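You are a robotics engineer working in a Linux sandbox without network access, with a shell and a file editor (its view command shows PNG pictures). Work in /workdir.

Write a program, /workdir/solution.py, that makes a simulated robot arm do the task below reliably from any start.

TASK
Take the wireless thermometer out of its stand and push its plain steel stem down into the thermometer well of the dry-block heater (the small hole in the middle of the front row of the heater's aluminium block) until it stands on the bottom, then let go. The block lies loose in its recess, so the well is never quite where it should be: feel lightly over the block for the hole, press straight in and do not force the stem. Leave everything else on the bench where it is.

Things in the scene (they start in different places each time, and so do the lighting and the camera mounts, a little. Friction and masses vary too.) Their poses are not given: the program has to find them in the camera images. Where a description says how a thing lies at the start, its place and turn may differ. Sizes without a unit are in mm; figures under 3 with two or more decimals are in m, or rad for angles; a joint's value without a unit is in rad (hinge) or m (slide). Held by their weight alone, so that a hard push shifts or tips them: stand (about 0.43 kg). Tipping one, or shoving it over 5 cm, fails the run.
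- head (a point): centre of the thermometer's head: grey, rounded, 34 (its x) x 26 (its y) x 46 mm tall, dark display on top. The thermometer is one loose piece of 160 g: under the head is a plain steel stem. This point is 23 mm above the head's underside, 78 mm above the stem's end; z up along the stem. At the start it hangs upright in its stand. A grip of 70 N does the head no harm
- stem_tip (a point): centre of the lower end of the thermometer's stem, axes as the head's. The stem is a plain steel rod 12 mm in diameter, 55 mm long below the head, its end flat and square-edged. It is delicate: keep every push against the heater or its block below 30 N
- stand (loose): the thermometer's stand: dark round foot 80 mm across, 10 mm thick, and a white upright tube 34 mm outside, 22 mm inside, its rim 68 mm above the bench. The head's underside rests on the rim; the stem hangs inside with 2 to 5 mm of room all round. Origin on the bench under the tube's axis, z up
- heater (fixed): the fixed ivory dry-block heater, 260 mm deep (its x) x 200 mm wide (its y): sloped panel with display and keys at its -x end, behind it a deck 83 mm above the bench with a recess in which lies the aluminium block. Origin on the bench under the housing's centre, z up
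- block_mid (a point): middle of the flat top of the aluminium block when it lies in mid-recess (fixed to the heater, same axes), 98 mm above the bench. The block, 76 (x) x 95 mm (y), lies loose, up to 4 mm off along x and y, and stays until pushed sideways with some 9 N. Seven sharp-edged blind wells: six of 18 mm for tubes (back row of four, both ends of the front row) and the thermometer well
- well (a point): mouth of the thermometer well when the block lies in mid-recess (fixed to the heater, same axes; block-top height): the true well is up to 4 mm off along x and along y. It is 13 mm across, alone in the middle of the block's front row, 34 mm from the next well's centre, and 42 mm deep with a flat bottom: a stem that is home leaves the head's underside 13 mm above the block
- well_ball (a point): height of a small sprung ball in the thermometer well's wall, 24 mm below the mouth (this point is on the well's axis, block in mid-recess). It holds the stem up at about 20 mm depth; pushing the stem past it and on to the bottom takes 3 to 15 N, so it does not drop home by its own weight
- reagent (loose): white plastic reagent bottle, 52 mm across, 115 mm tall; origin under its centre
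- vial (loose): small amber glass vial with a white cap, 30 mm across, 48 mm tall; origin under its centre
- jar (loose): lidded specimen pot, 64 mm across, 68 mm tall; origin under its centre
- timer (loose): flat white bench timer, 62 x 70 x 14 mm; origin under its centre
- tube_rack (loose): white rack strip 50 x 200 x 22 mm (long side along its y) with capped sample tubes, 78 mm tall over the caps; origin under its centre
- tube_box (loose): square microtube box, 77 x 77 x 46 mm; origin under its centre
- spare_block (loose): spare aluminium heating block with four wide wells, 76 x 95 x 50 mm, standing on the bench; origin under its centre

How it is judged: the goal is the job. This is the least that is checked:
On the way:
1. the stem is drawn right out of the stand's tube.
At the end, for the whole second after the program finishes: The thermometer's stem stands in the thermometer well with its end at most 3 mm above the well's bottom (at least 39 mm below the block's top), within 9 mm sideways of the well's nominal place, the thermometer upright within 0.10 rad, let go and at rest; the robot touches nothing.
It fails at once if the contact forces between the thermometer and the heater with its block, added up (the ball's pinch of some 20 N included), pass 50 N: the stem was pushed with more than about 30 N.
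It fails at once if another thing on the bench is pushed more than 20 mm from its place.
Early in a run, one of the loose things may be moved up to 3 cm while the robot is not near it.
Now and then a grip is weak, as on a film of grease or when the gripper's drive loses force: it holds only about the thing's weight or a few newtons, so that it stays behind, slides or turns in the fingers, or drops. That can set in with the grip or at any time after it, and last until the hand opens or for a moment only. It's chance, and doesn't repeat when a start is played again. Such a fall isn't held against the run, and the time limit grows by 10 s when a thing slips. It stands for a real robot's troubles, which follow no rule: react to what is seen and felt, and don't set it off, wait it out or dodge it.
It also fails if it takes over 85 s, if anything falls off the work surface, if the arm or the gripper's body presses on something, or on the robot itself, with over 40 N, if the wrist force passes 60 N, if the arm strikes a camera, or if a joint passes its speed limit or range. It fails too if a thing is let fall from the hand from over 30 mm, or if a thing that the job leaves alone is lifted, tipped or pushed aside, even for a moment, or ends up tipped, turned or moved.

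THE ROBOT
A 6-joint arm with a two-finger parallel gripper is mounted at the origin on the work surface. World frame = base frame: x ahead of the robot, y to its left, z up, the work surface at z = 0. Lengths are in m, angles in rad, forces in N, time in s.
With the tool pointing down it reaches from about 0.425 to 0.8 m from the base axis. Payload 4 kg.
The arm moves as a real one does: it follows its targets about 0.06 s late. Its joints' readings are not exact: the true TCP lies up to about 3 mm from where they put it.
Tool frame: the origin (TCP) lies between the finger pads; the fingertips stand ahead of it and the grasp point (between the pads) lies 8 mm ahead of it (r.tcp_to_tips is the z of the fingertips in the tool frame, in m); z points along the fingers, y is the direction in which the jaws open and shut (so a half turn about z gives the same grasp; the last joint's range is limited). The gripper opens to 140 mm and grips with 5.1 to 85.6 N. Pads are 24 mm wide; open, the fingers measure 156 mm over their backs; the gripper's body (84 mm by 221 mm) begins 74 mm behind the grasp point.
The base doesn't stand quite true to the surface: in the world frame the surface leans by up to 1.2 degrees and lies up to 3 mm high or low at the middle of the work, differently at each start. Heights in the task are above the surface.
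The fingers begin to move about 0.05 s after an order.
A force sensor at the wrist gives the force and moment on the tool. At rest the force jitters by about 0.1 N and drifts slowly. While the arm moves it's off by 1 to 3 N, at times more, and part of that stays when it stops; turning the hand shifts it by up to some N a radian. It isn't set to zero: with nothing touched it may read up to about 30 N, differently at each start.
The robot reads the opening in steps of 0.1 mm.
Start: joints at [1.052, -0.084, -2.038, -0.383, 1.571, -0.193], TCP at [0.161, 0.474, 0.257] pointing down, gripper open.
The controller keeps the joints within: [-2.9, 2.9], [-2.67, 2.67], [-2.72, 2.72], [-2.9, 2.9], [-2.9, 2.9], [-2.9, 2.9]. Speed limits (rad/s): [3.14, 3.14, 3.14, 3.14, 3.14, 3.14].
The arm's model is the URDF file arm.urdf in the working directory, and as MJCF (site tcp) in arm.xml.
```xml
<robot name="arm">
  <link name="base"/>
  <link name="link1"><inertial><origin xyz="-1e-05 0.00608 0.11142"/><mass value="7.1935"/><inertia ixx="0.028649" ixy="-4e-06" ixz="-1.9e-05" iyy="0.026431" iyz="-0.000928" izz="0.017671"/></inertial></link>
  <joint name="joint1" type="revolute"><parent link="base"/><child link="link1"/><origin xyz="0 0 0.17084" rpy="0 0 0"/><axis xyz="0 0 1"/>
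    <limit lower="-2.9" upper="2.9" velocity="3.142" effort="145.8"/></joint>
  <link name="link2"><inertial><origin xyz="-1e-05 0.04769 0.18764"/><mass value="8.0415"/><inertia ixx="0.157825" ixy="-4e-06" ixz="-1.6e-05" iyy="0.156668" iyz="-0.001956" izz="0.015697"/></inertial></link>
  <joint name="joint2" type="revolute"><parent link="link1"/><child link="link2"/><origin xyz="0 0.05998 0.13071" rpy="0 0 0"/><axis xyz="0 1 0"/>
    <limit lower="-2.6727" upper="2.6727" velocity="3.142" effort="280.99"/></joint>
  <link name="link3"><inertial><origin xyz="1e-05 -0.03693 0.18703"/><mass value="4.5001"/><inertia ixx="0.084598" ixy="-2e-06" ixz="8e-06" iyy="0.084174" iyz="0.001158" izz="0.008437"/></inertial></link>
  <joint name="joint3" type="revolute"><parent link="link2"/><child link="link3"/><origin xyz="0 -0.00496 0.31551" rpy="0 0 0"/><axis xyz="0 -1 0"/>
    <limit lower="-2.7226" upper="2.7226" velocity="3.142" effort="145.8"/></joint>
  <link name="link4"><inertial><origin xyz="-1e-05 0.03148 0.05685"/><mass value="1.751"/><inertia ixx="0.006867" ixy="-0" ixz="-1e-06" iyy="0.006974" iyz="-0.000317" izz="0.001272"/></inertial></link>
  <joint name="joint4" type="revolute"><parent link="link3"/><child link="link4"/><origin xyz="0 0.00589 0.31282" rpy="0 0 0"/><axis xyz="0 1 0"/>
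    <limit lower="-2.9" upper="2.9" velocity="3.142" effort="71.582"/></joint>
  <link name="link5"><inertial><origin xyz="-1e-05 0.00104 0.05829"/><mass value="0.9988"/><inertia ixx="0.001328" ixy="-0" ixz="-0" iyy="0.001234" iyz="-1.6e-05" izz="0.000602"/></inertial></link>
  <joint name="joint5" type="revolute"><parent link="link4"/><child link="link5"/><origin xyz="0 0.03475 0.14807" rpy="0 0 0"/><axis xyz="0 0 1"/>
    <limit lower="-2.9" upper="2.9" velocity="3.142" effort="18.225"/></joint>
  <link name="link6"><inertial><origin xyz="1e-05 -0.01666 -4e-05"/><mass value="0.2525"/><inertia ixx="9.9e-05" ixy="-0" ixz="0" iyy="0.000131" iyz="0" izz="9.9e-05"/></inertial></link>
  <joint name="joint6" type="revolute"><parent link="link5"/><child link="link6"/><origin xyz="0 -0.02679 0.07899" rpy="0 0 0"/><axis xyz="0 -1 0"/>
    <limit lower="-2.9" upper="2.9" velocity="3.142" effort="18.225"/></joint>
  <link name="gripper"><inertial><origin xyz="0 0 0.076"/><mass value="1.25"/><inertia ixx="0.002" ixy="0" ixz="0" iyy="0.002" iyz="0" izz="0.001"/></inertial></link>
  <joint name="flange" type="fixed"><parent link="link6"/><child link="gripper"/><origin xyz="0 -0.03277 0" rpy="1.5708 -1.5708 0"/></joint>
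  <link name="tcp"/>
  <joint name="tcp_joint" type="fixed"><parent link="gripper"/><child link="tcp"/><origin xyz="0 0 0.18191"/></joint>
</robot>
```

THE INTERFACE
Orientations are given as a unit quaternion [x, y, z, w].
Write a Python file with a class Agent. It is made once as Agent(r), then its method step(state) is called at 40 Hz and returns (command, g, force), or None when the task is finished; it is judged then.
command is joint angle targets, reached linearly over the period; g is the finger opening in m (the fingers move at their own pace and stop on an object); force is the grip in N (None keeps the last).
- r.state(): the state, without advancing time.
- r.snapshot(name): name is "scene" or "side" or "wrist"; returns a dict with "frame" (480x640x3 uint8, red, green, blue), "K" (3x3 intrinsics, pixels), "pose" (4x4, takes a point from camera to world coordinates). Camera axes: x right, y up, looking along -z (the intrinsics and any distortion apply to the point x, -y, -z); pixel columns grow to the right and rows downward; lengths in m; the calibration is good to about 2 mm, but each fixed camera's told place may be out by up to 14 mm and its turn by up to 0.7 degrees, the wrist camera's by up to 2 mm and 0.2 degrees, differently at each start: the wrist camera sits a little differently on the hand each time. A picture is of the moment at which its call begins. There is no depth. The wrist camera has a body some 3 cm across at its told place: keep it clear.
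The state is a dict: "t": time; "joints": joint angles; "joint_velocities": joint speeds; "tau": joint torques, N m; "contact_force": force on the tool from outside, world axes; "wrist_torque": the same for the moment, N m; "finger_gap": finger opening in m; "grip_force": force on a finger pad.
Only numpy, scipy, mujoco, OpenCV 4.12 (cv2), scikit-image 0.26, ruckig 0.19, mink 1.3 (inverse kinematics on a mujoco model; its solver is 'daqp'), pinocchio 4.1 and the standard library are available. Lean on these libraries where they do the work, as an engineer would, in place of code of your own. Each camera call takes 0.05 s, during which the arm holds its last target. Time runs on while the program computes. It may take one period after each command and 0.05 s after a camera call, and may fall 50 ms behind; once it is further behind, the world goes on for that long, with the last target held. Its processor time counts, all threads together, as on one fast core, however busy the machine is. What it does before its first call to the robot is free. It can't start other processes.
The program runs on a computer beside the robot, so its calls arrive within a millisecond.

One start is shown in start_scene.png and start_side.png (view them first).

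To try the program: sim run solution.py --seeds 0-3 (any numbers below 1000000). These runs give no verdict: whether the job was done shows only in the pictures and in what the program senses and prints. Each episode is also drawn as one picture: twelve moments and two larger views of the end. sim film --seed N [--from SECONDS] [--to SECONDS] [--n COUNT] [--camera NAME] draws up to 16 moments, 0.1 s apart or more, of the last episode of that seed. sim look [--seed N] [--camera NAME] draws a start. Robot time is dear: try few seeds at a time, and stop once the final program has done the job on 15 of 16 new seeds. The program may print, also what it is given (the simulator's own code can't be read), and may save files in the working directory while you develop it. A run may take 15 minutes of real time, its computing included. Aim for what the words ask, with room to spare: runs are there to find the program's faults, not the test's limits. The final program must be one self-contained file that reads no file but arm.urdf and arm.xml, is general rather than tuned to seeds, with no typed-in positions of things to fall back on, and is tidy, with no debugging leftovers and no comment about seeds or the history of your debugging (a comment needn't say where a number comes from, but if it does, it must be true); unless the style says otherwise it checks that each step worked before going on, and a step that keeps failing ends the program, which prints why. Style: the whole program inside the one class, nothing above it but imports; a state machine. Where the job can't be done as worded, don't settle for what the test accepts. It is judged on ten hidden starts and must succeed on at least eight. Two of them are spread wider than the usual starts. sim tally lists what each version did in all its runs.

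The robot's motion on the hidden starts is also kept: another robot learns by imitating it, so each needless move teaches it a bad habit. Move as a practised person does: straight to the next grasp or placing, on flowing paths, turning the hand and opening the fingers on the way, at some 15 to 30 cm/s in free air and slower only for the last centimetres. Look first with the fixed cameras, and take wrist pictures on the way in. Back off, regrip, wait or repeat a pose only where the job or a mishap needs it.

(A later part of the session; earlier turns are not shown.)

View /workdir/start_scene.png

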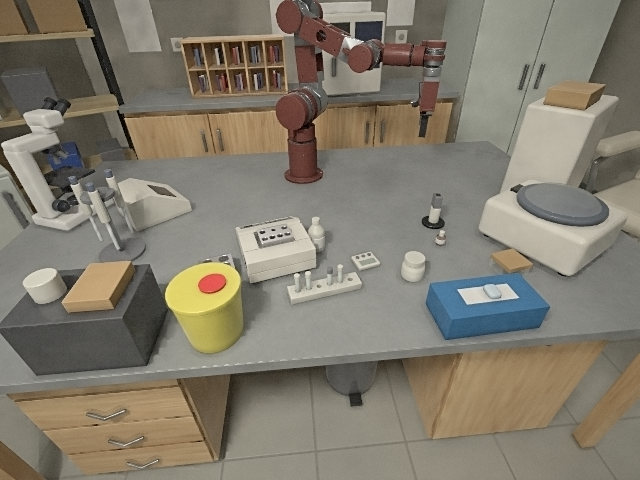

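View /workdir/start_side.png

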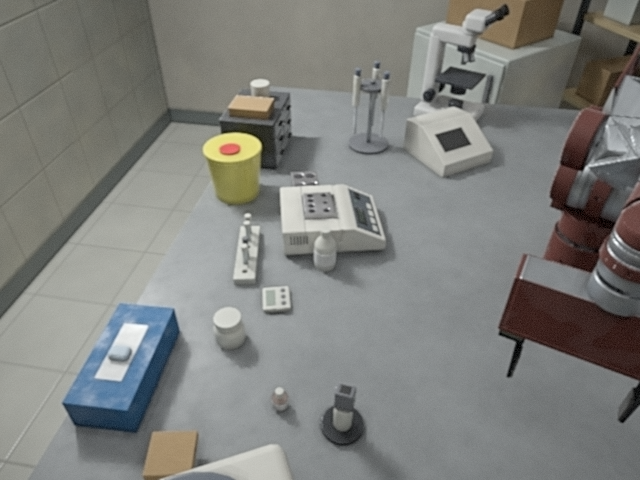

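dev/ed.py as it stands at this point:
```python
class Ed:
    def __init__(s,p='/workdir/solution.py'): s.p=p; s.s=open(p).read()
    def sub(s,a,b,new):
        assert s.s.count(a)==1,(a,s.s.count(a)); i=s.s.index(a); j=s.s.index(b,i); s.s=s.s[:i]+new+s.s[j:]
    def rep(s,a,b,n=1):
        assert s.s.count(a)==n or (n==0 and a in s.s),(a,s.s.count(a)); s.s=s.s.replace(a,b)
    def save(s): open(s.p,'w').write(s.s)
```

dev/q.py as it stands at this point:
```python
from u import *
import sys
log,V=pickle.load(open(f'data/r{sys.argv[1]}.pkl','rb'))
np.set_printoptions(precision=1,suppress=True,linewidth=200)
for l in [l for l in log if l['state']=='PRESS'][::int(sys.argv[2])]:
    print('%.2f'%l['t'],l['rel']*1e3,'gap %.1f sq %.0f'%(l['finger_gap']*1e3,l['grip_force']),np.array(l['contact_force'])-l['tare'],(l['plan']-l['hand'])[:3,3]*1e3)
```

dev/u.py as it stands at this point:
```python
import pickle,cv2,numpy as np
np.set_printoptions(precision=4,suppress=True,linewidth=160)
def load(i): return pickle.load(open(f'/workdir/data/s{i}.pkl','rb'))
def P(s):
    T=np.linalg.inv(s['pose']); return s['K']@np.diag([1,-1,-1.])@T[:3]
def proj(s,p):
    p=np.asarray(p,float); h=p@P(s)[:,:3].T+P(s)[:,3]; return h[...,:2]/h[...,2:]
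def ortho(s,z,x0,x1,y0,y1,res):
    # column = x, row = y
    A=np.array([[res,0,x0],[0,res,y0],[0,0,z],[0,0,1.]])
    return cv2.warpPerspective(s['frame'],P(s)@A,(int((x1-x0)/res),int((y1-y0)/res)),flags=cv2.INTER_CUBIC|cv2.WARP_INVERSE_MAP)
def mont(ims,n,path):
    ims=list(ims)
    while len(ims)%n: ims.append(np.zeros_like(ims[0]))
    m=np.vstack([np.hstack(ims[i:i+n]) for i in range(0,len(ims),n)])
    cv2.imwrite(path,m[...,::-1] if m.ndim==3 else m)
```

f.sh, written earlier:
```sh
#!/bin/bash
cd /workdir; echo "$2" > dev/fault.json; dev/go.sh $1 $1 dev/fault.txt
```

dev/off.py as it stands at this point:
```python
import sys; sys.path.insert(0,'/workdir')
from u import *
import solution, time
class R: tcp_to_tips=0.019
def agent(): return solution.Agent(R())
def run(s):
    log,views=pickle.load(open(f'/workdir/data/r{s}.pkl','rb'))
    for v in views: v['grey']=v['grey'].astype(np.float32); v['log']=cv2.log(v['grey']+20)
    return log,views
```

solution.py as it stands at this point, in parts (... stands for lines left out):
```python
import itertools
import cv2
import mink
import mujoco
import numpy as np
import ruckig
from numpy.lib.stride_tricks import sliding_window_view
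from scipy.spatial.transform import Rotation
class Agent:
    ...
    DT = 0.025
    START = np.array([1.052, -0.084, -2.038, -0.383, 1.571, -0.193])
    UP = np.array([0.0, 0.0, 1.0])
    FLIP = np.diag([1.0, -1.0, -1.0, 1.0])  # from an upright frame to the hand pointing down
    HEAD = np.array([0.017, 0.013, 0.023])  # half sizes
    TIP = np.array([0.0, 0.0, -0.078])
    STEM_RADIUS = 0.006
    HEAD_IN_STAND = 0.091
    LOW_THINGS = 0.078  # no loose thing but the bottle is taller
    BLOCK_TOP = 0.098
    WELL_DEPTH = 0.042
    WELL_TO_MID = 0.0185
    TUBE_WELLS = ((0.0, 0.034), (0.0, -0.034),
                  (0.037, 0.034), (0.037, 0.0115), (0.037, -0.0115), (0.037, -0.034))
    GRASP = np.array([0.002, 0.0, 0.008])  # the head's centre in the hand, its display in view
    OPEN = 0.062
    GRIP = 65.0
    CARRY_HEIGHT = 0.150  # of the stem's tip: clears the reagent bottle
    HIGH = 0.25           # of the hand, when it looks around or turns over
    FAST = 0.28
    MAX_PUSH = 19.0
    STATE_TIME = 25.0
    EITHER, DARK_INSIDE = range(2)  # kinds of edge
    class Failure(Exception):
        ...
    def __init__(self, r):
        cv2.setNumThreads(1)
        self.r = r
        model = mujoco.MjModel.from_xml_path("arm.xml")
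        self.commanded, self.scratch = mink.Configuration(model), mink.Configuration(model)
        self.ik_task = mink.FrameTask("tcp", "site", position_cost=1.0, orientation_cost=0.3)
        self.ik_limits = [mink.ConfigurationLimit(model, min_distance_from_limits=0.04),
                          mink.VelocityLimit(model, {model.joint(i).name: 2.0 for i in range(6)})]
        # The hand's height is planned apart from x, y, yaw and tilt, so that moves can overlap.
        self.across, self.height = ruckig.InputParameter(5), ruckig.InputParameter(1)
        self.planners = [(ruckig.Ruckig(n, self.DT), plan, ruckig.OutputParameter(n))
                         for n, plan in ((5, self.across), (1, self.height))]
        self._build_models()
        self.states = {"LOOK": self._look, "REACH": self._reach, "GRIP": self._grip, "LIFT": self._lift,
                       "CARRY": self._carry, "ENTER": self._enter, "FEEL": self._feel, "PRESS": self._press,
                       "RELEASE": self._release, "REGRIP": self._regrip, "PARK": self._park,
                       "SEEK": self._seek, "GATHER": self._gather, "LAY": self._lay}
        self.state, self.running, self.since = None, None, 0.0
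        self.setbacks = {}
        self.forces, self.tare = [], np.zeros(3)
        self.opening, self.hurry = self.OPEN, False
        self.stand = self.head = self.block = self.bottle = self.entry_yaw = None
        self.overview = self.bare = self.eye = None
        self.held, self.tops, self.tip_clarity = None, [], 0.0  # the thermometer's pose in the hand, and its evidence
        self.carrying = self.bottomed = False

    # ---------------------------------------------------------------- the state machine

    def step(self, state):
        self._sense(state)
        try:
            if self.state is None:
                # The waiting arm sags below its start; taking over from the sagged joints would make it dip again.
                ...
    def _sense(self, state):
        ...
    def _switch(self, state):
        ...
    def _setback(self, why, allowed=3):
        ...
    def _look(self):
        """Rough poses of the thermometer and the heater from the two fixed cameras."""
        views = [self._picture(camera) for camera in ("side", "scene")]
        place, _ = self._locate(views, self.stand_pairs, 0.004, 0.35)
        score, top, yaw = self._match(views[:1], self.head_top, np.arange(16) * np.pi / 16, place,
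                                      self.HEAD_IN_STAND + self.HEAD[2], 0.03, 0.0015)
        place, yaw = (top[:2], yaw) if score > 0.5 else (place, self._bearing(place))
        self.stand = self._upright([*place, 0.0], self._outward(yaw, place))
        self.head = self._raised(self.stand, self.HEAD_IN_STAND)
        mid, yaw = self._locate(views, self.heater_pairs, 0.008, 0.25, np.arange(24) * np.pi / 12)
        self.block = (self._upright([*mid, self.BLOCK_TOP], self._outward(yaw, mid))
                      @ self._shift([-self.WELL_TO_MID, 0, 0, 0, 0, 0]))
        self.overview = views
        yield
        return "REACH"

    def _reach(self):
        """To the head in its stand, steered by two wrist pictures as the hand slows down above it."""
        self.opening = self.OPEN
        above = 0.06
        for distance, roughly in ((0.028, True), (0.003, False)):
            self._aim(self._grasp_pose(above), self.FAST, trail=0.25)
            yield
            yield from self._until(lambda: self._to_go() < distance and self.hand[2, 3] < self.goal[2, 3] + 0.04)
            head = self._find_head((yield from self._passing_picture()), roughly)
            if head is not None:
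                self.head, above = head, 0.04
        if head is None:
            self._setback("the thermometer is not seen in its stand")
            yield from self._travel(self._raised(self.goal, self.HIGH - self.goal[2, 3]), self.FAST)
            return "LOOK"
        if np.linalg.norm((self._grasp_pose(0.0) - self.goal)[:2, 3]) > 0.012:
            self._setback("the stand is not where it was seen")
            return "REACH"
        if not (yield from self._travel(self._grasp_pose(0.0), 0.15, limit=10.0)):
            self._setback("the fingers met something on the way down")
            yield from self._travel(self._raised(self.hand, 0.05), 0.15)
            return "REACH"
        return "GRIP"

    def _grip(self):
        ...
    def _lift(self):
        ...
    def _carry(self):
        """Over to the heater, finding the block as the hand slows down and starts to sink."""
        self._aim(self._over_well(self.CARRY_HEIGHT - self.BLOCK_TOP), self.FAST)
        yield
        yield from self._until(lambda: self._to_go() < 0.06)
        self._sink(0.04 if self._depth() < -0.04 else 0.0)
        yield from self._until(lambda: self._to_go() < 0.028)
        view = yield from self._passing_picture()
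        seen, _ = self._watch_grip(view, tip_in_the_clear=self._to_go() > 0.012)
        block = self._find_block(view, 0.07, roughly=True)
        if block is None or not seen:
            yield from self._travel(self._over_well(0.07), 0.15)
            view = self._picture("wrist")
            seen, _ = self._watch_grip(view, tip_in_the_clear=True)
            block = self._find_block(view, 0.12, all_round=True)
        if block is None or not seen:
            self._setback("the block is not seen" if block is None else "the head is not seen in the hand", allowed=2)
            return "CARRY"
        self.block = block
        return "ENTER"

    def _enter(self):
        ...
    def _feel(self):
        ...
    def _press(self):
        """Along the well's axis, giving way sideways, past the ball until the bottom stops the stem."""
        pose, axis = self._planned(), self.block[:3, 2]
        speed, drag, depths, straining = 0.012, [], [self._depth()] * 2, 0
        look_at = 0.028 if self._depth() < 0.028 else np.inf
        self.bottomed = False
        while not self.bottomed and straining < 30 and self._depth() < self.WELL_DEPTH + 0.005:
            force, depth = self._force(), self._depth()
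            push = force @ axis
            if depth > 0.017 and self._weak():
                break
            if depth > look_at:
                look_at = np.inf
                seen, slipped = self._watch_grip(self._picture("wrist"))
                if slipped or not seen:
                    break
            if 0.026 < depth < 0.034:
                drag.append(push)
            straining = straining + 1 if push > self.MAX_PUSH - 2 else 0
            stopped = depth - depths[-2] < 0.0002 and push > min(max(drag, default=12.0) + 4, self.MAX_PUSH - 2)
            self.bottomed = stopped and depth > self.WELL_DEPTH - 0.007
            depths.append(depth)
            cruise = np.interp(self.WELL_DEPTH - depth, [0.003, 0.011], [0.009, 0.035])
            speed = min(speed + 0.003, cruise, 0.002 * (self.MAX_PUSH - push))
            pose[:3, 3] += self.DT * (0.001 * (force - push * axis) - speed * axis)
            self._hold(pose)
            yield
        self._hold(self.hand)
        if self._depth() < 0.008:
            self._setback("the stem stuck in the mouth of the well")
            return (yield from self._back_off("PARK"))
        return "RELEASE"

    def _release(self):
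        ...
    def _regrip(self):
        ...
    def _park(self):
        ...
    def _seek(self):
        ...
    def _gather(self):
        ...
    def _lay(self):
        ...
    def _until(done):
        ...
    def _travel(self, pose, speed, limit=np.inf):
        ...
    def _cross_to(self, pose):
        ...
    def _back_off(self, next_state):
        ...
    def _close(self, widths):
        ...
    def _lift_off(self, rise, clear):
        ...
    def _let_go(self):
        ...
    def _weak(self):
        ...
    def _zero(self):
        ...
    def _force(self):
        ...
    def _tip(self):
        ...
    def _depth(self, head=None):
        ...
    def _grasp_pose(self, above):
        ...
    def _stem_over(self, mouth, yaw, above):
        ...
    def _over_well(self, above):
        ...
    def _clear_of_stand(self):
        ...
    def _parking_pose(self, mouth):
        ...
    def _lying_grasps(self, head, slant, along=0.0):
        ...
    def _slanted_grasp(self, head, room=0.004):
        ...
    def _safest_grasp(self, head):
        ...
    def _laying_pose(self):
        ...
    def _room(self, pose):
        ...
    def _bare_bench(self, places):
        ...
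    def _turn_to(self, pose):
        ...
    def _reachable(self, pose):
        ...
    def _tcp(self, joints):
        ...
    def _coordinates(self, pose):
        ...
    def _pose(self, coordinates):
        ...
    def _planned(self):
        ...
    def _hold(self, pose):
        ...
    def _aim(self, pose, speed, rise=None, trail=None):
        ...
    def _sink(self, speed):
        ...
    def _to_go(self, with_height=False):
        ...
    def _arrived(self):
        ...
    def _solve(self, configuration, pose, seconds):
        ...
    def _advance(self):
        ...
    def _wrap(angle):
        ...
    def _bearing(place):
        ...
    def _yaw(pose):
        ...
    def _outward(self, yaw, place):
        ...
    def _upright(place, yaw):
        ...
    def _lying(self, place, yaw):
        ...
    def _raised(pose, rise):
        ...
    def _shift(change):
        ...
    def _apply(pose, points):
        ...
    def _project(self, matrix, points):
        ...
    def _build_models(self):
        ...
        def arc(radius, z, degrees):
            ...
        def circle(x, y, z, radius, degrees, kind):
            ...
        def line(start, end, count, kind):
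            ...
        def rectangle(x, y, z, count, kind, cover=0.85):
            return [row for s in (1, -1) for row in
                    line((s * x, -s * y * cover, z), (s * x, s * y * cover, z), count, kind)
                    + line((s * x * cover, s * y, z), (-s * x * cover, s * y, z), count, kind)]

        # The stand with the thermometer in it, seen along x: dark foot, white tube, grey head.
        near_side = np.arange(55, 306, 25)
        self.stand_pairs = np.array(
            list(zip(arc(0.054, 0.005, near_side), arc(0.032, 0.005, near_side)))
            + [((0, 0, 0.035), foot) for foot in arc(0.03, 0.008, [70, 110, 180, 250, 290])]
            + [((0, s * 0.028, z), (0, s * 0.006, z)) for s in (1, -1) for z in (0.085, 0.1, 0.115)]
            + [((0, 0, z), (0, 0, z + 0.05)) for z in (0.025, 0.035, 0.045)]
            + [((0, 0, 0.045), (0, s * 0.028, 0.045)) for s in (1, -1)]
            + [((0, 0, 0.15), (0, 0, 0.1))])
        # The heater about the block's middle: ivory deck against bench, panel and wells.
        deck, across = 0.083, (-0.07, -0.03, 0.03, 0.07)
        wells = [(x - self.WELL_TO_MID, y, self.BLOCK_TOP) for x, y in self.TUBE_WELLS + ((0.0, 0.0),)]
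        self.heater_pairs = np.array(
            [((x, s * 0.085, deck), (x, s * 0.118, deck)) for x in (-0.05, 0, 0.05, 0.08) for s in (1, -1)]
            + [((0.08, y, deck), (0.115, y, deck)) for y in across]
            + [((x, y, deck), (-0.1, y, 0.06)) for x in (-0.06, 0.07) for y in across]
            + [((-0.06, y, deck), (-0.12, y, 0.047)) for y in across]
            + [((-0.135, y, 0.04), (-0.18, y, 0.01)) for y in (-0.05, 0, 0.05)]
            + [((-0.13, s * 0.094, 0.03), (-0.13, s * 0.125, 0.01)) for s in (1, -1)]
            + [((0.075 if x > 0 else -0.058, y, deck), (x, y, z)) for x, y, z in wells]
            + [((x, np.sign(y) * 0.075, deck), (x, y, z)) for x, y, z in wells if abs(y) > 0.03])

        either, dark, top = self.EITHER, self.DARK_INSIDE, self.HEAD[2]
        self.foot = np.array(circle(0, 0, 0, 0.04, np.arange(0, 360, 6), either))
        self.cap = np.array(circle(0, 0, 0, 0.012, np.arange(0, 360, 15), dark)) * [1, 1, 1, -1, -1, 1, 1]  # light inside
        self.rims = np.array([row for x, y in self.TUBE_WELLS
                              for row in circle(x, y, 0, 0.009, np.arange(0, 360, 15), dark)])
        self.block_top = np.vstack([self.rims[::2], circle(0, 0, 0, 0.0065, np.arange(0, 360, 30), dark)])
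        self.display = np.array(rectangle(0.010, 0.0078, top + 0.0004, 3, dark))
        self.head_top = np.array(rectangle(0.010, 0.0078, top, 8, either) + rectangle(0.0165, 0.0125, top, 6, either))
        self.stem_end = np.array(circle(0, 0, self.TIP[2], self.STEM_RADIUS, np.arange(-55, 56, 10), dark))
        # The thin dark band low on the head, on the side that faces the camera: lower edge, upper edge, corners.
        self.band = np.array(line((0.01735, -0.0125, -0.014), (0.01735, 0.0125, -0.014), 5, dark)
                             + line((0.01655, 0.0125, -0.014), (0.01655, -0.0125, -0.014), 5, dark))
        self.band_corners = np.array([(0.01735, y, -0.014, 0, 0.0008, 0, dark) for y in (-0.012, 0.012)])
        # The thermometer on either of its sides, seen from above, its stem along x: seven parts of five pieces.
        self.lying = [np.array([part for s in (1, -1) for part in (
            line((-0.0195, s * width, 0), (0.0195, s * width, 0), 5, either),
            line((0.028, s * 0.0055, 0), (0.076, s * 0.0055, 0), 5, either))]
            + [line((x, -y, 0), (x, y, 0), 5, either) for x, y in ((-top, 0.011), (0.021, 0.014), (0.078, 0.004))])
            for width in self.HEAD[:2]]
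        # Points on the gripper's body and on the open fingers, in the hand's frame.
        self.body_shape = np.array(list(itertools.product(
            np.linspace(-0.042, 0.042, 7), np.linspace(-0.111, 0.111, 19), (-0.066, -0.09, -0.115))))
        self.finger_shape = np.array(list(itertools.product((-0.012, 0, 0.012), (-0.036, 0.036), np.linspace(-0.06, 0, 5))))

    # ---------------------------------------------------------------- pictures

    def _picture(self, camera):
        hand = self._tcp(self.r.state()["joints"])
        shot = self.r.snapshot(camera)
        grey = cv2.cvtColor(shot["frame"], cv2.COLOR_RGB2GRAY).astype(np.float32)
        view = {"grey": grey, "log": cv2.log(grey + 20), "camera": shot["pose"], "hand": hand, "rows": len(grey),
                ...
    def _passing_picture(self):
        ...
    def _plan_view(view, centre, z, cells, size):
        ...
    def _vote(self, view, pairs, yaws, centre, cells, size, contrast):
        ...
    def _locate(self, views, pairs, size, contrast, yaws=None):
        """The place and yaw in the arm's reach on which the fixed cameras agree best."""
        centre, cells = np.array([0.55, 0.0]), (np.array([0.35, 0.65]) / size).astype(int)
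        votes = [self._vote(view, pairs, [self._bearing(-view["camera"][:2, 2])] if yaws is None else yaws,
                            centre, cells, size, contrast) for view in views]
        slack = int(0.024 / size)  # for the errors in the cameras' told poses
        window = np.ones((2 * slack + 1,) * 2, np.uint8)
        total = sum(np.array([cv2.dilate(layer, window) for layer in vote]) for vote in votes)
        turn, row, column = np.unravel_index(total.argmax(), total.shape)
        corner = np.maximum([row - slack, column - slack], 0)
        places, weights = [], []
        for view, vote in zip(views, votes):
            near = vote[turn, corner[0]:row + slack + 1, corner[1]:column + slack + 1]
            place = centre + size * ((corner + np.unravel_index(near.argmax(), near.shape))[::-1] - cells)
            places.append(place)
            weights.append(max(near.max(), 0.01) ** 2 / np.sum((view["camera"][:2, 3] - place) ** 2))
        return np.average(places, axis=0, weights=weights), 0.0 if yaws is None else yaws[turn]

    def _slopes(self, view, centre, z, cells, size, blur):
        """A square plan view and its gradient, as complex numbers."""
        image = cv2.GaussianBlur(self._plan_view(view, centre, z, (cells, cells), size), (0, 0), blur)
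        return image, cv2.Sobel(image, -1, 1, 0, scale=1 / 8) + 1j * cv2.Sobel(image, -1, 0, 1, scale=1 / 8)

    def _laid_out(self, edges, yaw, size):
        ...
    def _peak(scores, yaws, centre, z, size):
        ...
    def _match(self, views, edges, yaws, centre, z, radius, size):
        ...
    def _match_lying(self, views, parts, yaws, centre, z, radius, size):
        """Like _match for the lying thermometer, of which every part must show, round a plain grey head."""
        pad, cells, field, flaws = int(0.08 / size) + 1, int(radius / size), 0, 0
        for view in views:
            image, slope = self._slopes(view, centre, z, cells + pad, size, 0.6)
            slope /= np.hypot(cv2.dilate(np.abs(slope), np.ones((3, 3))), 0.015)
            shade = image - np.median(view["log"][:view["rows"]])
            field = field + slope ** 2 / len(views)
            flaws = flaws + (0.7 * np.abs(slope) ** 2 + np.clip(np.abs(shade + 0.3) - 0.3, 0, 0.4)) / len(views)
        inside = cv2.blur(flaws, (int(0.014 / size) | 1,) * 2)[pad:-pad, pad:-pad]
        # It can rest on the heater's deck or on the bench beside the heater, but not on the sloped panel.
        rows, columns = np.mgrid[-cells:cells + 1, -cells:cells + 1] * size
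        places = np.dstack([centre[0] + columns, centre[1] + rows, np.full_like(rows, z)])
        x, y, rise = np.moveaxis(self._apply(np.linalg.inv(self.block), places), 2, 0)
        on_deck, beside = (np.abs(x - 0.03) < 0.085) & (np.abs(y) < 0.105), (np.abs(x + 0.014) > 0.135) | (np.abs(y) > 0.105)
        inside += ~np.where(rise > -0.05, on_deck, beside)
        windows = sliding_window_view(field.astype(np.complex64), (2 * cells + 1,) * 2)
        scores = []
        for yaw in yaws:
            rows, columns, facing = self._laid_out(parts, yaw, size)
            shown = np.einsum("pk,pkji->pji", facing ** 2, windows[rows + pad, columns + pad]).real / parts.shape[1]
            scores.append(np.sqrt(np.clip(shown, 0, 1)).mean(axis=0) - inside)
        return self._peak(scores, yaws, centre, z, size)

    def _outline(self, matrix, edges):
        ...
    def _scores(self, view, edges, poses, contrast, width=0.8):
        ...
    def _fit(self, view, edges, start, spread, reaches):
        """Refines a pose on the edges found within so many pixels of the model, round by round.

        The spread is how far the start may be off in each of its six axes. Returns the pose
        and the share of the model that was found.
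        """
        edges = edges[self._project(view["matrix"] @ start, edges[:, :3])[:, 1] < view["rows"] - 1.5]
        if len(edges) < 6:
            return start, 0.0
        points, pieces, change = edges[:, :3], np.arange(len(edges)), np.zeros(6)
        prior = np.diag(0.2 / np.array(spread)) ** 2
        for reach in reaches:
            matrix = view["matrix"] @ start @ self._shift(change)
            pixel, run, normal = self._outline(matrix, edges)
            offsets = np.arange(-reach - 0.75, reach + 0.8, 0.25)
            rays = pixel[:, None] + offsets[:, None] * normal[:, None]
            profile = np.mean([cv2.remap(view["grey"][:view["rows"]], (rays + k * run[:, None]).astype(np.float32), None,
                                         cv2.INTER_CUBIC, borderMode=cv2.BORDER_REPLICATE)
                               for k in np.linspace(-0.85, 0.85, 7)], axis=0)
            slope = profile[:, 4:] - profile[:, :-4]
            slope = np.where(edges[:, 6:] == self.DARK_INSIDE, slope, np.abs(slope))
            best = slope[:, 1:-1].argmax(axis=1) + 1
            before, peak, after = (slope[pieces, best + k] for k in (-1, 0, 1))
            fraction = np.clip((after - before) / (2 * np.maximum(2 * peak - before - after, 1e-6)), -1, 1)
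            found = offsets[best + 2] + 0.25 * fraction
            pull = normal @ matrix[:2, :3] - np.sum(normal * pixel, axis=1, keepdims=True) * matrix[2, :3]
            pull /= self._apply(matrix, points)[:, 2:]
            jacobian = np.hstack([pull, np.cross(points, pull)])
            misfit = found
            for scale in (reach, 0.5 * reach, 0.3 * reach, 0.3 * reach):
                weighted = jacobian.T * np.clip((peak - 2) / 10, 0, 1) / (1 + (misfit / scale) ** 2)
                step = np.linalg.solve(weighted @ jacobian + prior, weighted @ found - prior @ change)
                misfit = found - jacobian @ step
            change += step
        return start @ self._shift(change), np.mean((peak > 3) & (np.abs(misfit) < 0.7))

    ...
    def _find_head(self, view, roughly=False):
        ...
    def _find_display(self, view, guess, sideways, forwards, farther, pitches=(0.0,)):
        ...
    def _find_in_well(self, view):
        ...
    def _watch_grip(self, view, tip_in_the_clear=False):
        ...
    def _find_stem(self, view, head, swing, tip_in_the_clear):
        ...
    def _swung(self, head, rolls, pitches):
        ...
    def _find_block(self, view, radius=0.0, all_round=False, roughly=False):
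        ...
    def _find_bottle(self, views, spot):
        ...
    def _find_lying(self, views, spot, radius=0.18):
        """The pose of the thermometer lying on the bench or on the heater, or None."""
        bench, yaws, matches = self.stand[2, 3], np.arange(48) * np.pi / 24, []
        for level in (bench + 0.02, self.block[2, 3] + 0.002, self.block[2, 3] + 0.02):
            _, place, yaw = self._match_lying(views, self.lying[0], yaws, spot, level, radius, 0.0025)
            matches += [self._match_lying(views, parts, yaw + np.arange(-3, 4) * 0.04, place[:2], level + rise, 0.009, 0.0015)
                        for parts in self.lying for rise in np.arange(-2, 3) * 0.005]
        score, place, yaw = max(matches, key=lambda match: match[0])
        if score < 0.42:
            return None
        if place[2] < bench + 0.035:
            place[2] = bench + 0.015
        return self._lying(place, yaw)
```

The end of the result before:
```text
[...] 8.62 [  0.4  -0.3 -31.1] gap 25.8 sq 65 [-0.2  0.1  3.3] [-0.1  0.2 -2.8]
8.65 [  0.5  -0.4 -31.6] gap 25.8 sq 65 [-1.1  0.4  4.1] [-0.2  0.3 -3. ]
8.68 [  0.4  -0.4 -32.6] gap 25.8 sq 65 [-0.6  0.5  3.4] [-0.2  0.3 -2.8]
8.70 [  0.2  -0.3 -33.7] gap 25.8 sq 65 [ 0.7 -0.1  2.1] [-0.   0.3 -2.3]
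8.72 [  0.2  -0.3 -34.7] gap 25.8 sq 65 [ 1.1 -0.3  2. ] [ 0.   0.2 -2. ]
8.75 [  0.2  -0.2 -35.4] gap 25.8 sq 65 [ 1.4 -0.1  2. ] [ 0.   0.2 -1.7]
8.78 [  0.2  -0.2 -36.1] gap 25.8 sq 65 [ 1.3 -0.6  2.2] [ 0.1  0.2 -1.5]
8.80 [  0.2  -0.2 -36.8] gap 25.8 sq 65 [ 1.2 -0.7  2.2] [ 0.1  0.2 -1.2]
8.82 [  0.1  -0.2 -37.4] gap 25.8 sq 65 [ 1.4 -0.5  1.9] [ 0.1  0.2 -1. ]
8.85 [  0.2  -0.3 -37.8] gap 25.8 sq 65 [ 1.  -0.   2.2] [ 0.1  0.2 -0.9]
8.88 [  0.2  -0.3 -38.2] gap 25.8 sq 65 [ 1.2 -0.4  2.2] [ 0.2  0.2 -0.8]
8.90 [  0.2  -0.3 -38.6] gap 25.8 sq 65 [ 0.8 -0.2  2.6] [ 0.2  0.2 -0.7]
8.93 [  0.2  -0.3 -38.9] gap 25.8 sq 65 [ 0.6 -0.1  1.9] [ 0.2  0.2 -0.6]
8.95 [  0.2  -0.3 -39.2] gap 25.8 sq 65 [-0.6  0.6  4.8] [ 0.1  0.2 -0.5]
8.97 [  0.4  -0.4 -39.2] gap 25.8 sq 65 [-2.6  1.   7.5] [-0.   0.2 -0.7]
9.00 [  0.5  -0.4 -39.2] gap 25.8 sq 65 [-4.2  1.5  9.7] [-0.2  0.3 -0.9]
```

```bash
cd /workdir && cat > dev/p.py <<'E'
from ed import Ed
e=Ed()
e.rep('straining < 30 and','straining < 16 and')
e.rep('straining = straining + 1 if push > self.MAX_PUSH - 2 else 0','straining += push > self.MAX_PUSH - 2')
e.rep('default=12.0','default=8.0')
e.rep('''[0.003, 0.011], [0.009, 0.035])
            speed = min(speed + 0.003, cruise, 0.002 * (self.MAX_PUSH - push))''','''[0.003, 0.009], [0.009, 0.025])
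            speed = max(min(speed + 0.003, cruise, 0.0016 * (self.MAX_PUSH - push)), -0.003)''')
e.save()
E
python dev/p.py; dev/f.sh 32 '{"state":"ENTER","when":"s._depth()>0.002","n":14,"gap":0.03}' | grep -v ' block \| head '; python dev/q.py 32 3; cat > dev/q2.py <<'E'
from u import *
import glob
np.set_printoptions(precision=1,suppress=True,linewidth=200)
for s in (12,13,14,15,16,17,18,21,22,23,24,25,26,27,28,29,30,31):
    log,V=pickle.load(open(f'data/r{s}.pkl','rb'))
    P=[l for l in log if l['state']=='PRESS']
    d=np.array([-l['rel'][2]*1e3 for l in P]); F=np.array([np.array(l['contact_force'])-l['tare'] for l in P])
    m=lambda a,b: F[(d>a)&(d<b),2].max(initial=0)
    R=[l for l in log if l['state'] in ('RELEASE',) and l['grip_force']>20]; G=np.array([np.array(l['contact_force'])-l['tare'] for l in R[-4:]])
    print(s,'ball %.1f drag %.1f'%(m(10,26),m(26,35)),'side %.1f'%np.linalg.norm(F[d<36,:2],axis=1).max(),'end %.1f'%d[-1],G[G[:,2].argmax()])
E
python dev/q2.py
```

```text
seed 32: ran (11.72 s)
  peaks (forces smoothed over 0.04 s; joint_speed as a share of its limit): {'wrist_N': 16.09, 'joint_speed': 0.24}
    0.00 LOOK  gap 140.5 sq 0
    0.12 REACH  gap 140.5 sq 0
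    2.65 GRIP  gap 61.9 sq 0
    2.95 LIFT  gap 25.8 sq 65
     4.05 held 10 [ 2.15 -0.25  7.16] axis [-0.08 -0.  ] yaw -0.6 sup 1.00 [  0.99 -15.84   2.26  -0.25  85.16] 3ms
    4.05 CARRY  gap 25.8 sq 65
     5.03 held 10 [ 2.   -0.24  7.42] axis [-0.14  0.02] yaw -0.6 sup 1.00 [  0.99 -15.32   2.18  -0.27  85.42] 3ms
    5.03 ENTER [-14.18  31.63  51.85] gap 25.8 sq 65
     5.60 held 10 [ 2.   -0.26  7.4 ] axis [-0.14  0.  ] yaw -0.6 sup 1.00 [  0.99 -15.65   2.19  -0.26  85.4 ] 3ms
     6.12 held 10 [ 1.96 -0.25  7.46] axis [-0.15  0.01] yaw -0.6 sup 1.00 [  0.99 -15.35   2.17  -0.27  85.46] 4ms
    FAULT 6.85 [486.94   5.13  94.88]
    7.10 PRESS [ 0.34 -0.19 -5.1 ] gap 29.9 sq 0
    7.62 RELEASE [ -0.47  -0.39 -17.76] gap 26.0 sq 4
    7.8 s: the stem stopped short of the bottom
    7.78 REGRIP [ -0.91  -0.19 -18.62] gap 39.8 sq 0
     8.03 inwell [488.42   4.8  143.17] axis [-0.01 -0.  ] yaw 6.5 sup 1.00 31.98214590367389 19ms
    9.07 PRESS [ -0.24   0.01 -32.09] gap 25.8 sq 65
    9.57 RELEASE [  0.13  -0.02 -38.49] gap 25.8 sq 65
     10.38 inwell [487.05   5.28 134.16] axis [0. 0.] yaw 6.6 sup 1.00 40.981252389227734 20ms
    Done at 10.4 s: the thermometer stands on the bottom of the well.
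seed 32 drawn, picture: /workdir/pics/film_53_32.png
7.10 [ 0.3 -0.2 -5.1] gap 29.9 sq 0 [-0.2  0.   1.4] [-0.3  0.1 -1.4]
7.17 [ 0.2 -0.2 -6.3] gap 29.9 sq 0 [-0.3 -0.4  1.4] [-0.2  0.  -1.8]
7.25 [ 0.3 -0.2 -7.7] gap 30.0 sq 0 [-0.2 -0.6  1.7] [-0.3  0.  -2.3]
7.33 [ 0.3 -0.3 -9.6] gap 25.6 sq 65 [-0.6 -0.3  3. ] [-0.4  0.1 -2.2]
7.40 [  0.3  -0.3 -11.5] gap 25.6 sq 65 [-0.7 -0.5  3.7] [-0.4  0.1 -2.2]
7.47 [  0.2  -0.3 -13.4] gap 25.6 sq 65 [-0.5 -0.2  3.5] [-0.4  0.1 -2.2]
7.55 [  0.1  -0.3 -15.3] gap 26.0 sq 7 [ 0.  -0.6  2.3] [-0.3  0.1 -2.1]
9.07 [ -0.2   0.  -32.1] gap 25.8 sq 65 [-3.3 -0.9  1.8] [-0.1 -0.2 -0.3]
9.15 [ -0.2  -0.  -32.2] gap 25.8 sq 65 [-4.1 -0.5  3. ] [-0.1 -0.2 -1.8]
9.22 [  0.   0. -33.] gap 25.8 sq 65 [-6.1 -0.2  4.6] [-0.6 -0.2 -2.7]
9.30 [ -0.2  -0.  -34.9] gap 25.8 sq 65 [-3.8 -0.5  3.6] [-0.7 -0.1 -2.4]
9.38 [ -0.3  -0.  -36.5] gap 25.8 sq 65 [-2.6 -0.4  3.3] [-0.8 -0.2 -2.1]
9.45 [ -0.4  -0.  -37.8] gap 25.8 sq 65 [-1.4 -0.2  2.9] [-0.9 -0.2 -1.8]
9.53 [ -0.1  -0.1 -38.3] gap 25.8 sq 65 [-4.5  0.4  8.8] [-1.3 -0.1 -2.1]
12 ball 6.0 drag 4.1 side 3.9 end 41.4 [-7.7  2.5 13.4]
13 ball 6.3 drag 4.2 side 4.2 end 40.6 [-6.4  1.8 12.7]
14 ball 4.8 drag 3.8 side 4.3 end 42.2 [-7.6  2.2 13.2]
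15 ball 5.6 drag 4.4 side 4.0 end 40.2 [-5.8  1.2 13.3]
16 ball 6.1 drag 3.9 side 5.9 end 39.6 [-8.9  1.6 13.4]
17 ball 6.1 drag 4.4 side 4.0 end 41.1 [-7.4  2.9 14.7]
18 ball 6.1 drag 5.0 side 4.6 end 43.3 [-7.6  4.1 15.3]
21 ball 7.1 drag 4.7 side 4.5 end 37.2 [-9.1  4.3 17.6]
22 ball 6.7 drag 4.5 side 4.2 end 39.8 [-5.7  0.6 12.5]
23 ball 6.7 drag 4.6 side 3.6 end 39.7 [-6.4  3.9 14.6]
24 ball 6.0 drag 4.3 side 3.3 end 41.0 [-6.3  2.1 12.2]
25 ball 5.6 drag 4.3 side 3.2 end 40.2 [-5.7  3.5 12.7]
26 ball 5.3 drag 4.1 side 3.2 end 39.2 [-7.7  2.7 14.4]
27 ball 6.1 drag 3.9 side 3.2 end 42.6 [-8.1  4.  14.7]
28 ball 6.1 drag 3.7 side 3.8 end 39.7 [-5.9  2.  12.1]
29 ball 5.1 drag 3.5 side 3.1 end 39.1 [-2.8  1.4 10.2]
30 ball 5.8 drag 3.2 side 6.2 end 40.7 [-7.   2.4 11.7]
31 ball 5.6 drag 3.9 side 4.3 end 39.3 [-5.7  3.4 11.5]
```

```bash
cd /workdir && cat > dev/p.py <<'E'
from ed import Ed
e=Ed()
e.rep('[0.003, 0.009], [0.009, 0.025]','[0.004, 0.010], [0.007, 0.025]')
e.save()
E
python dev/p.py; cat > dev/q2.py <<'E'
from off import *
np.set_printoptions(precision=2,suppress=True,linewidth=200)
a=agent()
def margin(views,pairs,size,contrast,yaws=None):
    centre, cells = np.array([0.55, 0.0]), (np.array([0.35, 0.65]) / size).astype(int)
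    votes = [a._vote(view, pairs, [a._bearing(-view["camera"][:2, 2])] if yaws is None else yaws, centre, cells, size, contrast) for view in views]
    slack=int(.024/size); w=np.ones((2*slack+1,)*2,np.uint8)
    each=[np.array([cv2.dilate(l,w) for l in v]) for v in votes]; tot=sum(each)
    t,r,c=np.unravel_index(tot.argmax(),tot.shape); best=tot.max(); k=int(.08/size)
    parts=[e[t,r,c] for e in each]
    tot[:,max(r-k,0):r+k,max(c-k,0):c+k]=0; t2,r2,c2=np.unravel_index(tot.argmax(),tot.shape)
    return '%.2f %s vs %.2f at %s'%(best,np.array(parts),tot.max(),centre+size*(np.array([c2,r2])-cells))
for s in list(range(12,19))+list(range(20,33)):
    log,V=run(s)
    b=log[-1]['block']; g=[l for l in log if l['state']=='LIFT'][0]['hand']
    print(s,g[:2,3],'%4.0f'%np.degrees(a._yaw(g)),margin(V[:2],a.stand_pairs,.004,.35),'|',b[:2,3],'%4.0f'%np.degrees(a._yaw(b)),margin(V[:2],a.heater_pairs,.008,.25,np.arange(24)*np.pi/12))
E
python dev/q2.py
```

```text
12 [0.6  0.28]    8 1.63 [0.68 0.95] vs 1.09 at [0.5  0.07] | [ 0.58 -0.05]  -11 1.31 [0.62 0.7 ] vs 1.09 at [ 0.67 -0.09]
13 [0.4  0.23]   20 1.86 [0.96 0.9 ] vs 1.10 at [ 0.49 -0.05] | [ 0.63 -0.06]   -8 1.55 [0.89 0.66] vs 1.12 at [0.84 0.41]
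14 [0.55 0.24]   11 1.83 [0.93 0.89] vs 1.16 at [ 0.5  -0.07] | [ 0.62 -0.1 ]   13 1.61 [0.93 0.68] vs 1.12 at [ 0.69 -0.1 ]
15 [0.61 0.22]   34 1.34 [0.46 0.88] vs 1.03 at [ 0.8  -0.25] | [ 0.53 -0.05]  -15 1.50 [0.93 0.57] vs 1.07 at [ 0.81 -0.62]
16 [0.4  0.42]   21 1.54 [0.65 0.88] vs 1.12 at [0.34 0.02] | [ 0.45 -0.02]   -5 1.38 [0.64 0.74] vs 1.09 at [ 0.54 -0.04]
17 [0.35 0.24]   -5 1.86 [0.92 0.93] vs 1.09 at [ 0.81 -0.64] | [ 0.54 -0.15]   -4 1.68 [0.9  0.78] vs 1.02 at [0.85 0.39]
18 [0.54 0.33]   -4 1.84 [0.96 0.87] vs 1.08 at [ 0.46 -0.4 ] | [ 0.47 -0.2 ]  -14 1.52 [0.93 0.59] vs 1.04 at [ 0.25 -0.51]
20 [0.41 0.36]  -17 1.70 [0.78 0.92] vs 1.05 at [0.81 0.09] | [ 0.44 -0.02]    1 1.60 [0.88 0.72] vs 1.14 at [ 0.52 -0.04]
21 [0.49 0.2 ]   -1 1.87 [0.93 0.94] vs 1.04 at [ 0.35 -0.06] | [ 0.52 -0.08]  -14 1.47 [0.84 0.63] vs 1.08 at [ 0.21 -0.57]
22 [0.46 0.35]   -2 1.85 [0.96 0.89] vs 1.06 at [ 0.52 -0.01] | [ 0.65 -0.06]    6 1.55 [0.91 0.64] vs 1.05 at [ 0.22 -0.58]
23 [0.52 0.29]   -3 1.81 [0.9  0.91] vs 1.06 at [ 0.79 -0.29] | [ 0.53 -0.2 ]  -13 1.50 [0.92 0.58] vs 1.03 at [ 0.24 -0.58]
24 [0.53 0.15]   -1 1.78 [0.85 0.92] vs 1.06 at [ 0.68 -0.31] | [ 0.61 -0.19]    1 1.60 [0.84 0.76] vs 1.07 at [ 0.28 -0.56]
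25 [0.63 0.26]   -2 1.61 [0.72 0.89] vs 0.98 at [ 0.78 -0.26] | [ 0.54 -0.29]   -4 1.55 [0.95 0.59] vs 1.05 at [0.85 0.4 ]
26 [0.44 0.3 ]  -13 1.91 [0.97 0.94] vs 1.15 at [0.64 0.46] | [ 0.48 -0.1 ]    7 1.50 [0.88 0.62] vs 1.06 at [ 0.81 -0.27]
27 [0.5  0.34]   35 1.80 [0.97 0.83] vs 1.18 at [ 0.74 -0.3 ] | [ 0.49 -0.24]   -6 1.62 [0.96 0.66] vs 1.08 at [ 0.79 -0.62]
28 [0.45 0.39]   -1 1.81 [0.98 0.83] vs 1.27 at [ 0.79 -0.07] | [ 0.6  -0.17]  -16 1.59 [0.92 0.67] vs 1.04 at [ 0.67 -0.18]
29 [0.56 0.26]   61 1.90 [0.96 0.94] vs 1.04 at [ 0.46 -0.2 ] | [ 0.59 -0.21]   -8 1.37 [0.88 0.49] vs 1.04 at [ 0.25 -0.56]
30 [0.41 0.14]    1 1.66 [0.7  0.96] vs 1.14 at [ 0.65 -0.18] | [ 0.62 -0.16]    4 1.35 [0.57 0.78] vs 1.14 at [ 0.79 -0.3 ]
31 [0.53 0.13]  -19 1.79 [0.93 0.86] vs 1.03 at [ 0.67 -0.28] | [ 0.65 -0.26]   -1 1.46 [0.96 0.5 ] vs 1.10 at [ 0.22 -0.57]
32 [0.48 0.29]   12 1.84 [0.95 0.89] vs 0.90 at [ 0.78 -0.3 ] | [0.49 0.01]   -6 1.56 [0.89 0.67] vs 1.07 at [0.82 0.42]
```

```bash
cd /workdir && cat > dev/p.py <<'E'
from ed import Ed
e=Ed()
e.sub('''        mid, yaw = self._locate(views, self.heater_pairs''','''        yield
        return "REACH"''','''        if self.overview is None:
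            self.overview = views
            self._locate_block()
''')
e.rep('''            self._setback("the thermometer is not seen in its stand")
''','''            self._setback("the thermometer is not seen in its stand")
            self.doubted.append(self.head[:2, 3])
''')
e.rep('''            self._setback("the block is not seen" if block is None else "the head is not seen in the hand", allowed=2)
            return "CARRY"
''','''            self._setback("the block is not seen" if block is None else "the head is not seen in the hand")
            if block is None:
                self.doubted.append(self.block[:2, 3])
                self._locate_block()
            return "CARRY" if seen else "PARK"
''')
e.rep('''        turn, row, column = np.unravel_index(total.argmax(), total.shape)
''','''        grid = centre + size * (np.dstack(np.indices(total.shape[1:])[::-1]) - cells)
        total -= np.abs(np.linalg.norm(grid, axis=2) - 0.6) > 0.24
        for place in self.doubted:
            total -= 0.25 * (np.linalg.norm(grid - place, axis=2) < 0.08)
        turn, row, column = np.unravel_index(total.argmax(), total.shape)
''')
e.rep('''            place = centre + size * ((corner + np.unravel_index(near.argmax(), near.shape))[::-1] - cells)
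''','''            place = grid[tuple(corner + np.unravel_index(near.argmax(), near.shape))]
''')
e.rep('''    def _slopes(self, view''','''    def _locate_block(self):
        mid, yaw = self._locate(self.overview, self.heater_pairs, 0.008, 0.25, np.arange(24) * np.pi / 12)
        self.block = (self._upright([*mid, self.BLOCK_TOP], self._outward(yaw, mid))
                      @ self._shift([-self.WELL_TO_MID, 0, 0, 0, 0, 0]))

    def _slopes(self, view''')
e.sub('''        self.state, self.running, self.since = None, None, 0.0''','''    # ---------------------------------------------------------------- the state machine''','''        self.state, self.running, self.since, self.setbacks = None, None, 0.0, {}
        self.t = self.gap = self.squeeze = self.hand = None
        self.forces, self.tare = [], np.zeros(3)
        self.goal, self.opening, self.hurry = None, self.OPEN, False
        self.stand = self.head = self.block = self.bottle = self.entry_yaw = None
        self.overview = self.bare = self.eye = None
        self.doubted = []  # places where the wrist camera did not find what the fixed ones promised
        self.held, self.tops, self.tip_clarity = None, [], 0.0  # the thermometer's pose in the hand, and its evidence
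        self.carrying = self.bottomed = False

''')
e.rep('''        on_deck, beside = (np.abs(x - 0.03) < 0.085) & (np.abs(y) < 0.105), (np.abs(x + 0.014) > 0.135) | (np.abs(y) > 0.105)
''','''        on_deck = (np.abs(x - 0.03) < 0.085) & (np.abs(y) < 0.105)
        beside = (np.abs(x + 0.014) > 0.135) | (np.abs(y) > 0.105)
''')
e.rep('''            matches += [self._match_lying(views, parts, yaw + np.arange(-3, 4) * 0.04, place[:2], level + rise, 0.009, 0.0015)
''','''            near = yaw + np.arange(-3, 4) * 0.04
            matches += [self._match_lying(views, parts, near, place[:2], level + rise, 0.009, 0.0015)
''')
e.rep('''            profile = np.mean([cv2.remap(view["grey"][:view["rows"]], (rays + k * run[:, None]).astype(np.float32), None,
                                         cv2.INTER_CUBIC, borderMode=cv2.BORDER_REPLICATE)
''','''            profile = np.mean([cv2.remap(view["grey"][:view["rows"]], (rays + k * run[:, None]).astype(np.float32),
                                         None, cv2.INTER_CUBIC, borderMode=cv2.BORDER_REPLICATE)
''')
e.rep('''        self.finger_shape = np.array(list(itertools.product((-0.012, 0, 0.012), (-0.036, 0.036), np.linspace(-0.06, 0, 5))))
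''','''        self.finger_shape = np.array(list(itertools.product(
            (-0.012, 0, 0.012), (-0.036, 0.036), np.linspace(-0.06, 0, 5))))
''')
e.save()
E
python dev/p.py; awk 'length>120{print FILENAME":"FNR": "length}' solution.py; python -m pyflakes solution.py 2>&1 | head; dev/f.sh 33 '{"state":"LIFT","when":"s._tip()[2]>0.085","n":3,"gap":0.0275}' | grep -v ' block \| head '; dev/f.sh 34 '{"state":"CARRY","when":"s._to_go()<0.2","n":2,"gap":0.027}' | grep -v ' head '
```

```text
solution.py:838: 122
seed 33: ran (15.83 s, 0.06 s of it while the program computed)
  peaks (forces smoothed over 0.04 s; joint_speed as a share of its limit): {'wrist_N': 10.02, 'joint_speed': 0.22}
    0.00 LOOK  gap 140.5 sq 0
    0.18 REACH  gap 140.5 sq 0
    2.93 GRIP  gap 61.9 sq 0
    3.23 LIFT  gap 25.8 sq 65
    FAULT 3.8583 [525.05 303.58  87.65]
    4.1 s: the thermometer left the fingers
    4.06 SEEK  gap 18.4 sq 0
    5.23 REACH  gap 61.9 sq 0
    6.28 GRIP  gap 61.9 sq 0
    6.58 LIFT  gap 25.8 sq 65
     7.81 held 10 [1.12 0.12 8.91] axis [1.08 0.03] yaw -0.0 sup 0.96 [  1.   -14.09  -0.35   0.08  86.89] 3ms
    7.81 CARRY  gap 25.8 sq 65
     9.56 held 10 [0.86 0.12 9.54] axis [1.03 0.05] yaw -0.0 sup 0.96 [  1.   -12.82  -0.54   0.05  87.53] 3ms
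    9.56 ENTER [-24.93  30.37  54.56] gap 25.8 sq 65
     10.18 held 10 [0.86 0.12 9.55] axis [1.03 0.05] yaw -0.0 sup 0.83 [  1.   -13.43  -0.54   0.05  87.54] 0ms
     10.48 held 10 [0.84 0.11 9.61] axis [1.02 0.05] yaw -0.0 sup 0.83 [  1.   -13.22  -0.55   0.05  87.59] 3ms
    11.61 PRESS [-0.11  0.13 -5.15] gap 25.8 sq 65
     12.63 held 10 [0.86 0.11 9.57] axis [1.03 0.05] yaw -0.0 sup 0.92 [  1.   -13.57  -0.54   0.05  87.56] 4ms
    13.68 RELEASE [  0.65  -0.   -40.85] gap 25.8 sq 65
     14.48 inwell [ 599.72 -218.    133.07] axis [0. 0.] yaw -5.8 sup 1.00 40.96446024065335 11ms
    Done at 14.5 s: the thermometer stands on the bottom of the well.
seed 33 drawn, picture: /workdir/pics/film_54_33.png
seed 34: ran (11.88 s, 0.13 s of it while the program computed)
  peaks (forces smoothed over 0.04 s; joint_speed as a share of its limit): {'wrist_N': 7.7, 'joint_speed': 0.22}
    0.00 LOOK  gap 140.5 sq 0
    0.26 REACH  gap 140.5 sq 0
    2.71 GRIP  gap 61.9 sq 0
    3.01 LIFT  gap 25.8 sq 65
     4.21 held 10 [ 1.61 -0.78  9.05] axis [ 0.73 -0.1 ] yaw 0.2 sup 0.92 [  0.95 -13.94   0.61  -0.64  87.05] 8ms
    4.21 CARRY  gap 25.8 sq 65
    FAULT 5.0833 [550.07  84.14 150.13]
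     5.76 held 11 [ 1.01 -0.75 25.08] axis [ 0.44 -0.1 ] yaw 0.5 sup 1.00 [  0.1    2.08   0.41  -0.61 103.07] 23ms
     5.76 block [ 614.66 -105.49   92.76] axis [ 0.02 -0.03] yaw 5.7 sup 0.98 0 27ms
    5.76 ENTER [-18.84  21.61  40.44] gap 25.6 sq 65
     6.11 held 10 [ 1.05 -0.77 24.94] axis [ 0.44 -0.12] yaw 0.5 sup 1.00 [  0.1    1.81   0.44  -0.61 102.94] 7ms
     6.11 block [ 614.4  -105.59   92.46] axis [-0.11  0.29] yaw 5.7 sup 0.99 0 12ms
     6.71 held 10 [ 1.11 -0.73 24.78] axis [ 0.46 -0.1 ] yaw 0.5 sup 1.00 [  0.1    1.44   0.49  -0.6  102.77] 3ms
     6.71 block [ 614.42 -105.62   92.94] axis [-0.44  0.16] yaw 5.7 sup 0.97 0 4ms
    7.73 PRESS [ 0.01 -0.09 -5.32] gap 25.6 sq 65
     8.71 held 10 [ 1.05 -0.74 24.91] axis [ 0.44 -0.1 ] yaw 0.5 sup 0.92 [  0.1    2.33   0.45  -0.6  102.91] 3ms
    9.73 RELEASE [  1.24   0.14 -40.76] gap 25.6 sq 65
     10.53 inwell [ 615.07 -105.45  129.49] axis [0. 0.] yaw 5.9 sup 1.00 41.44935081984835 11ms
    Done at 10.5 s: the thermometer stands on the bottom of the well.
seed 34 drawn, picture: /workdir/pics/film_55_34.png
```

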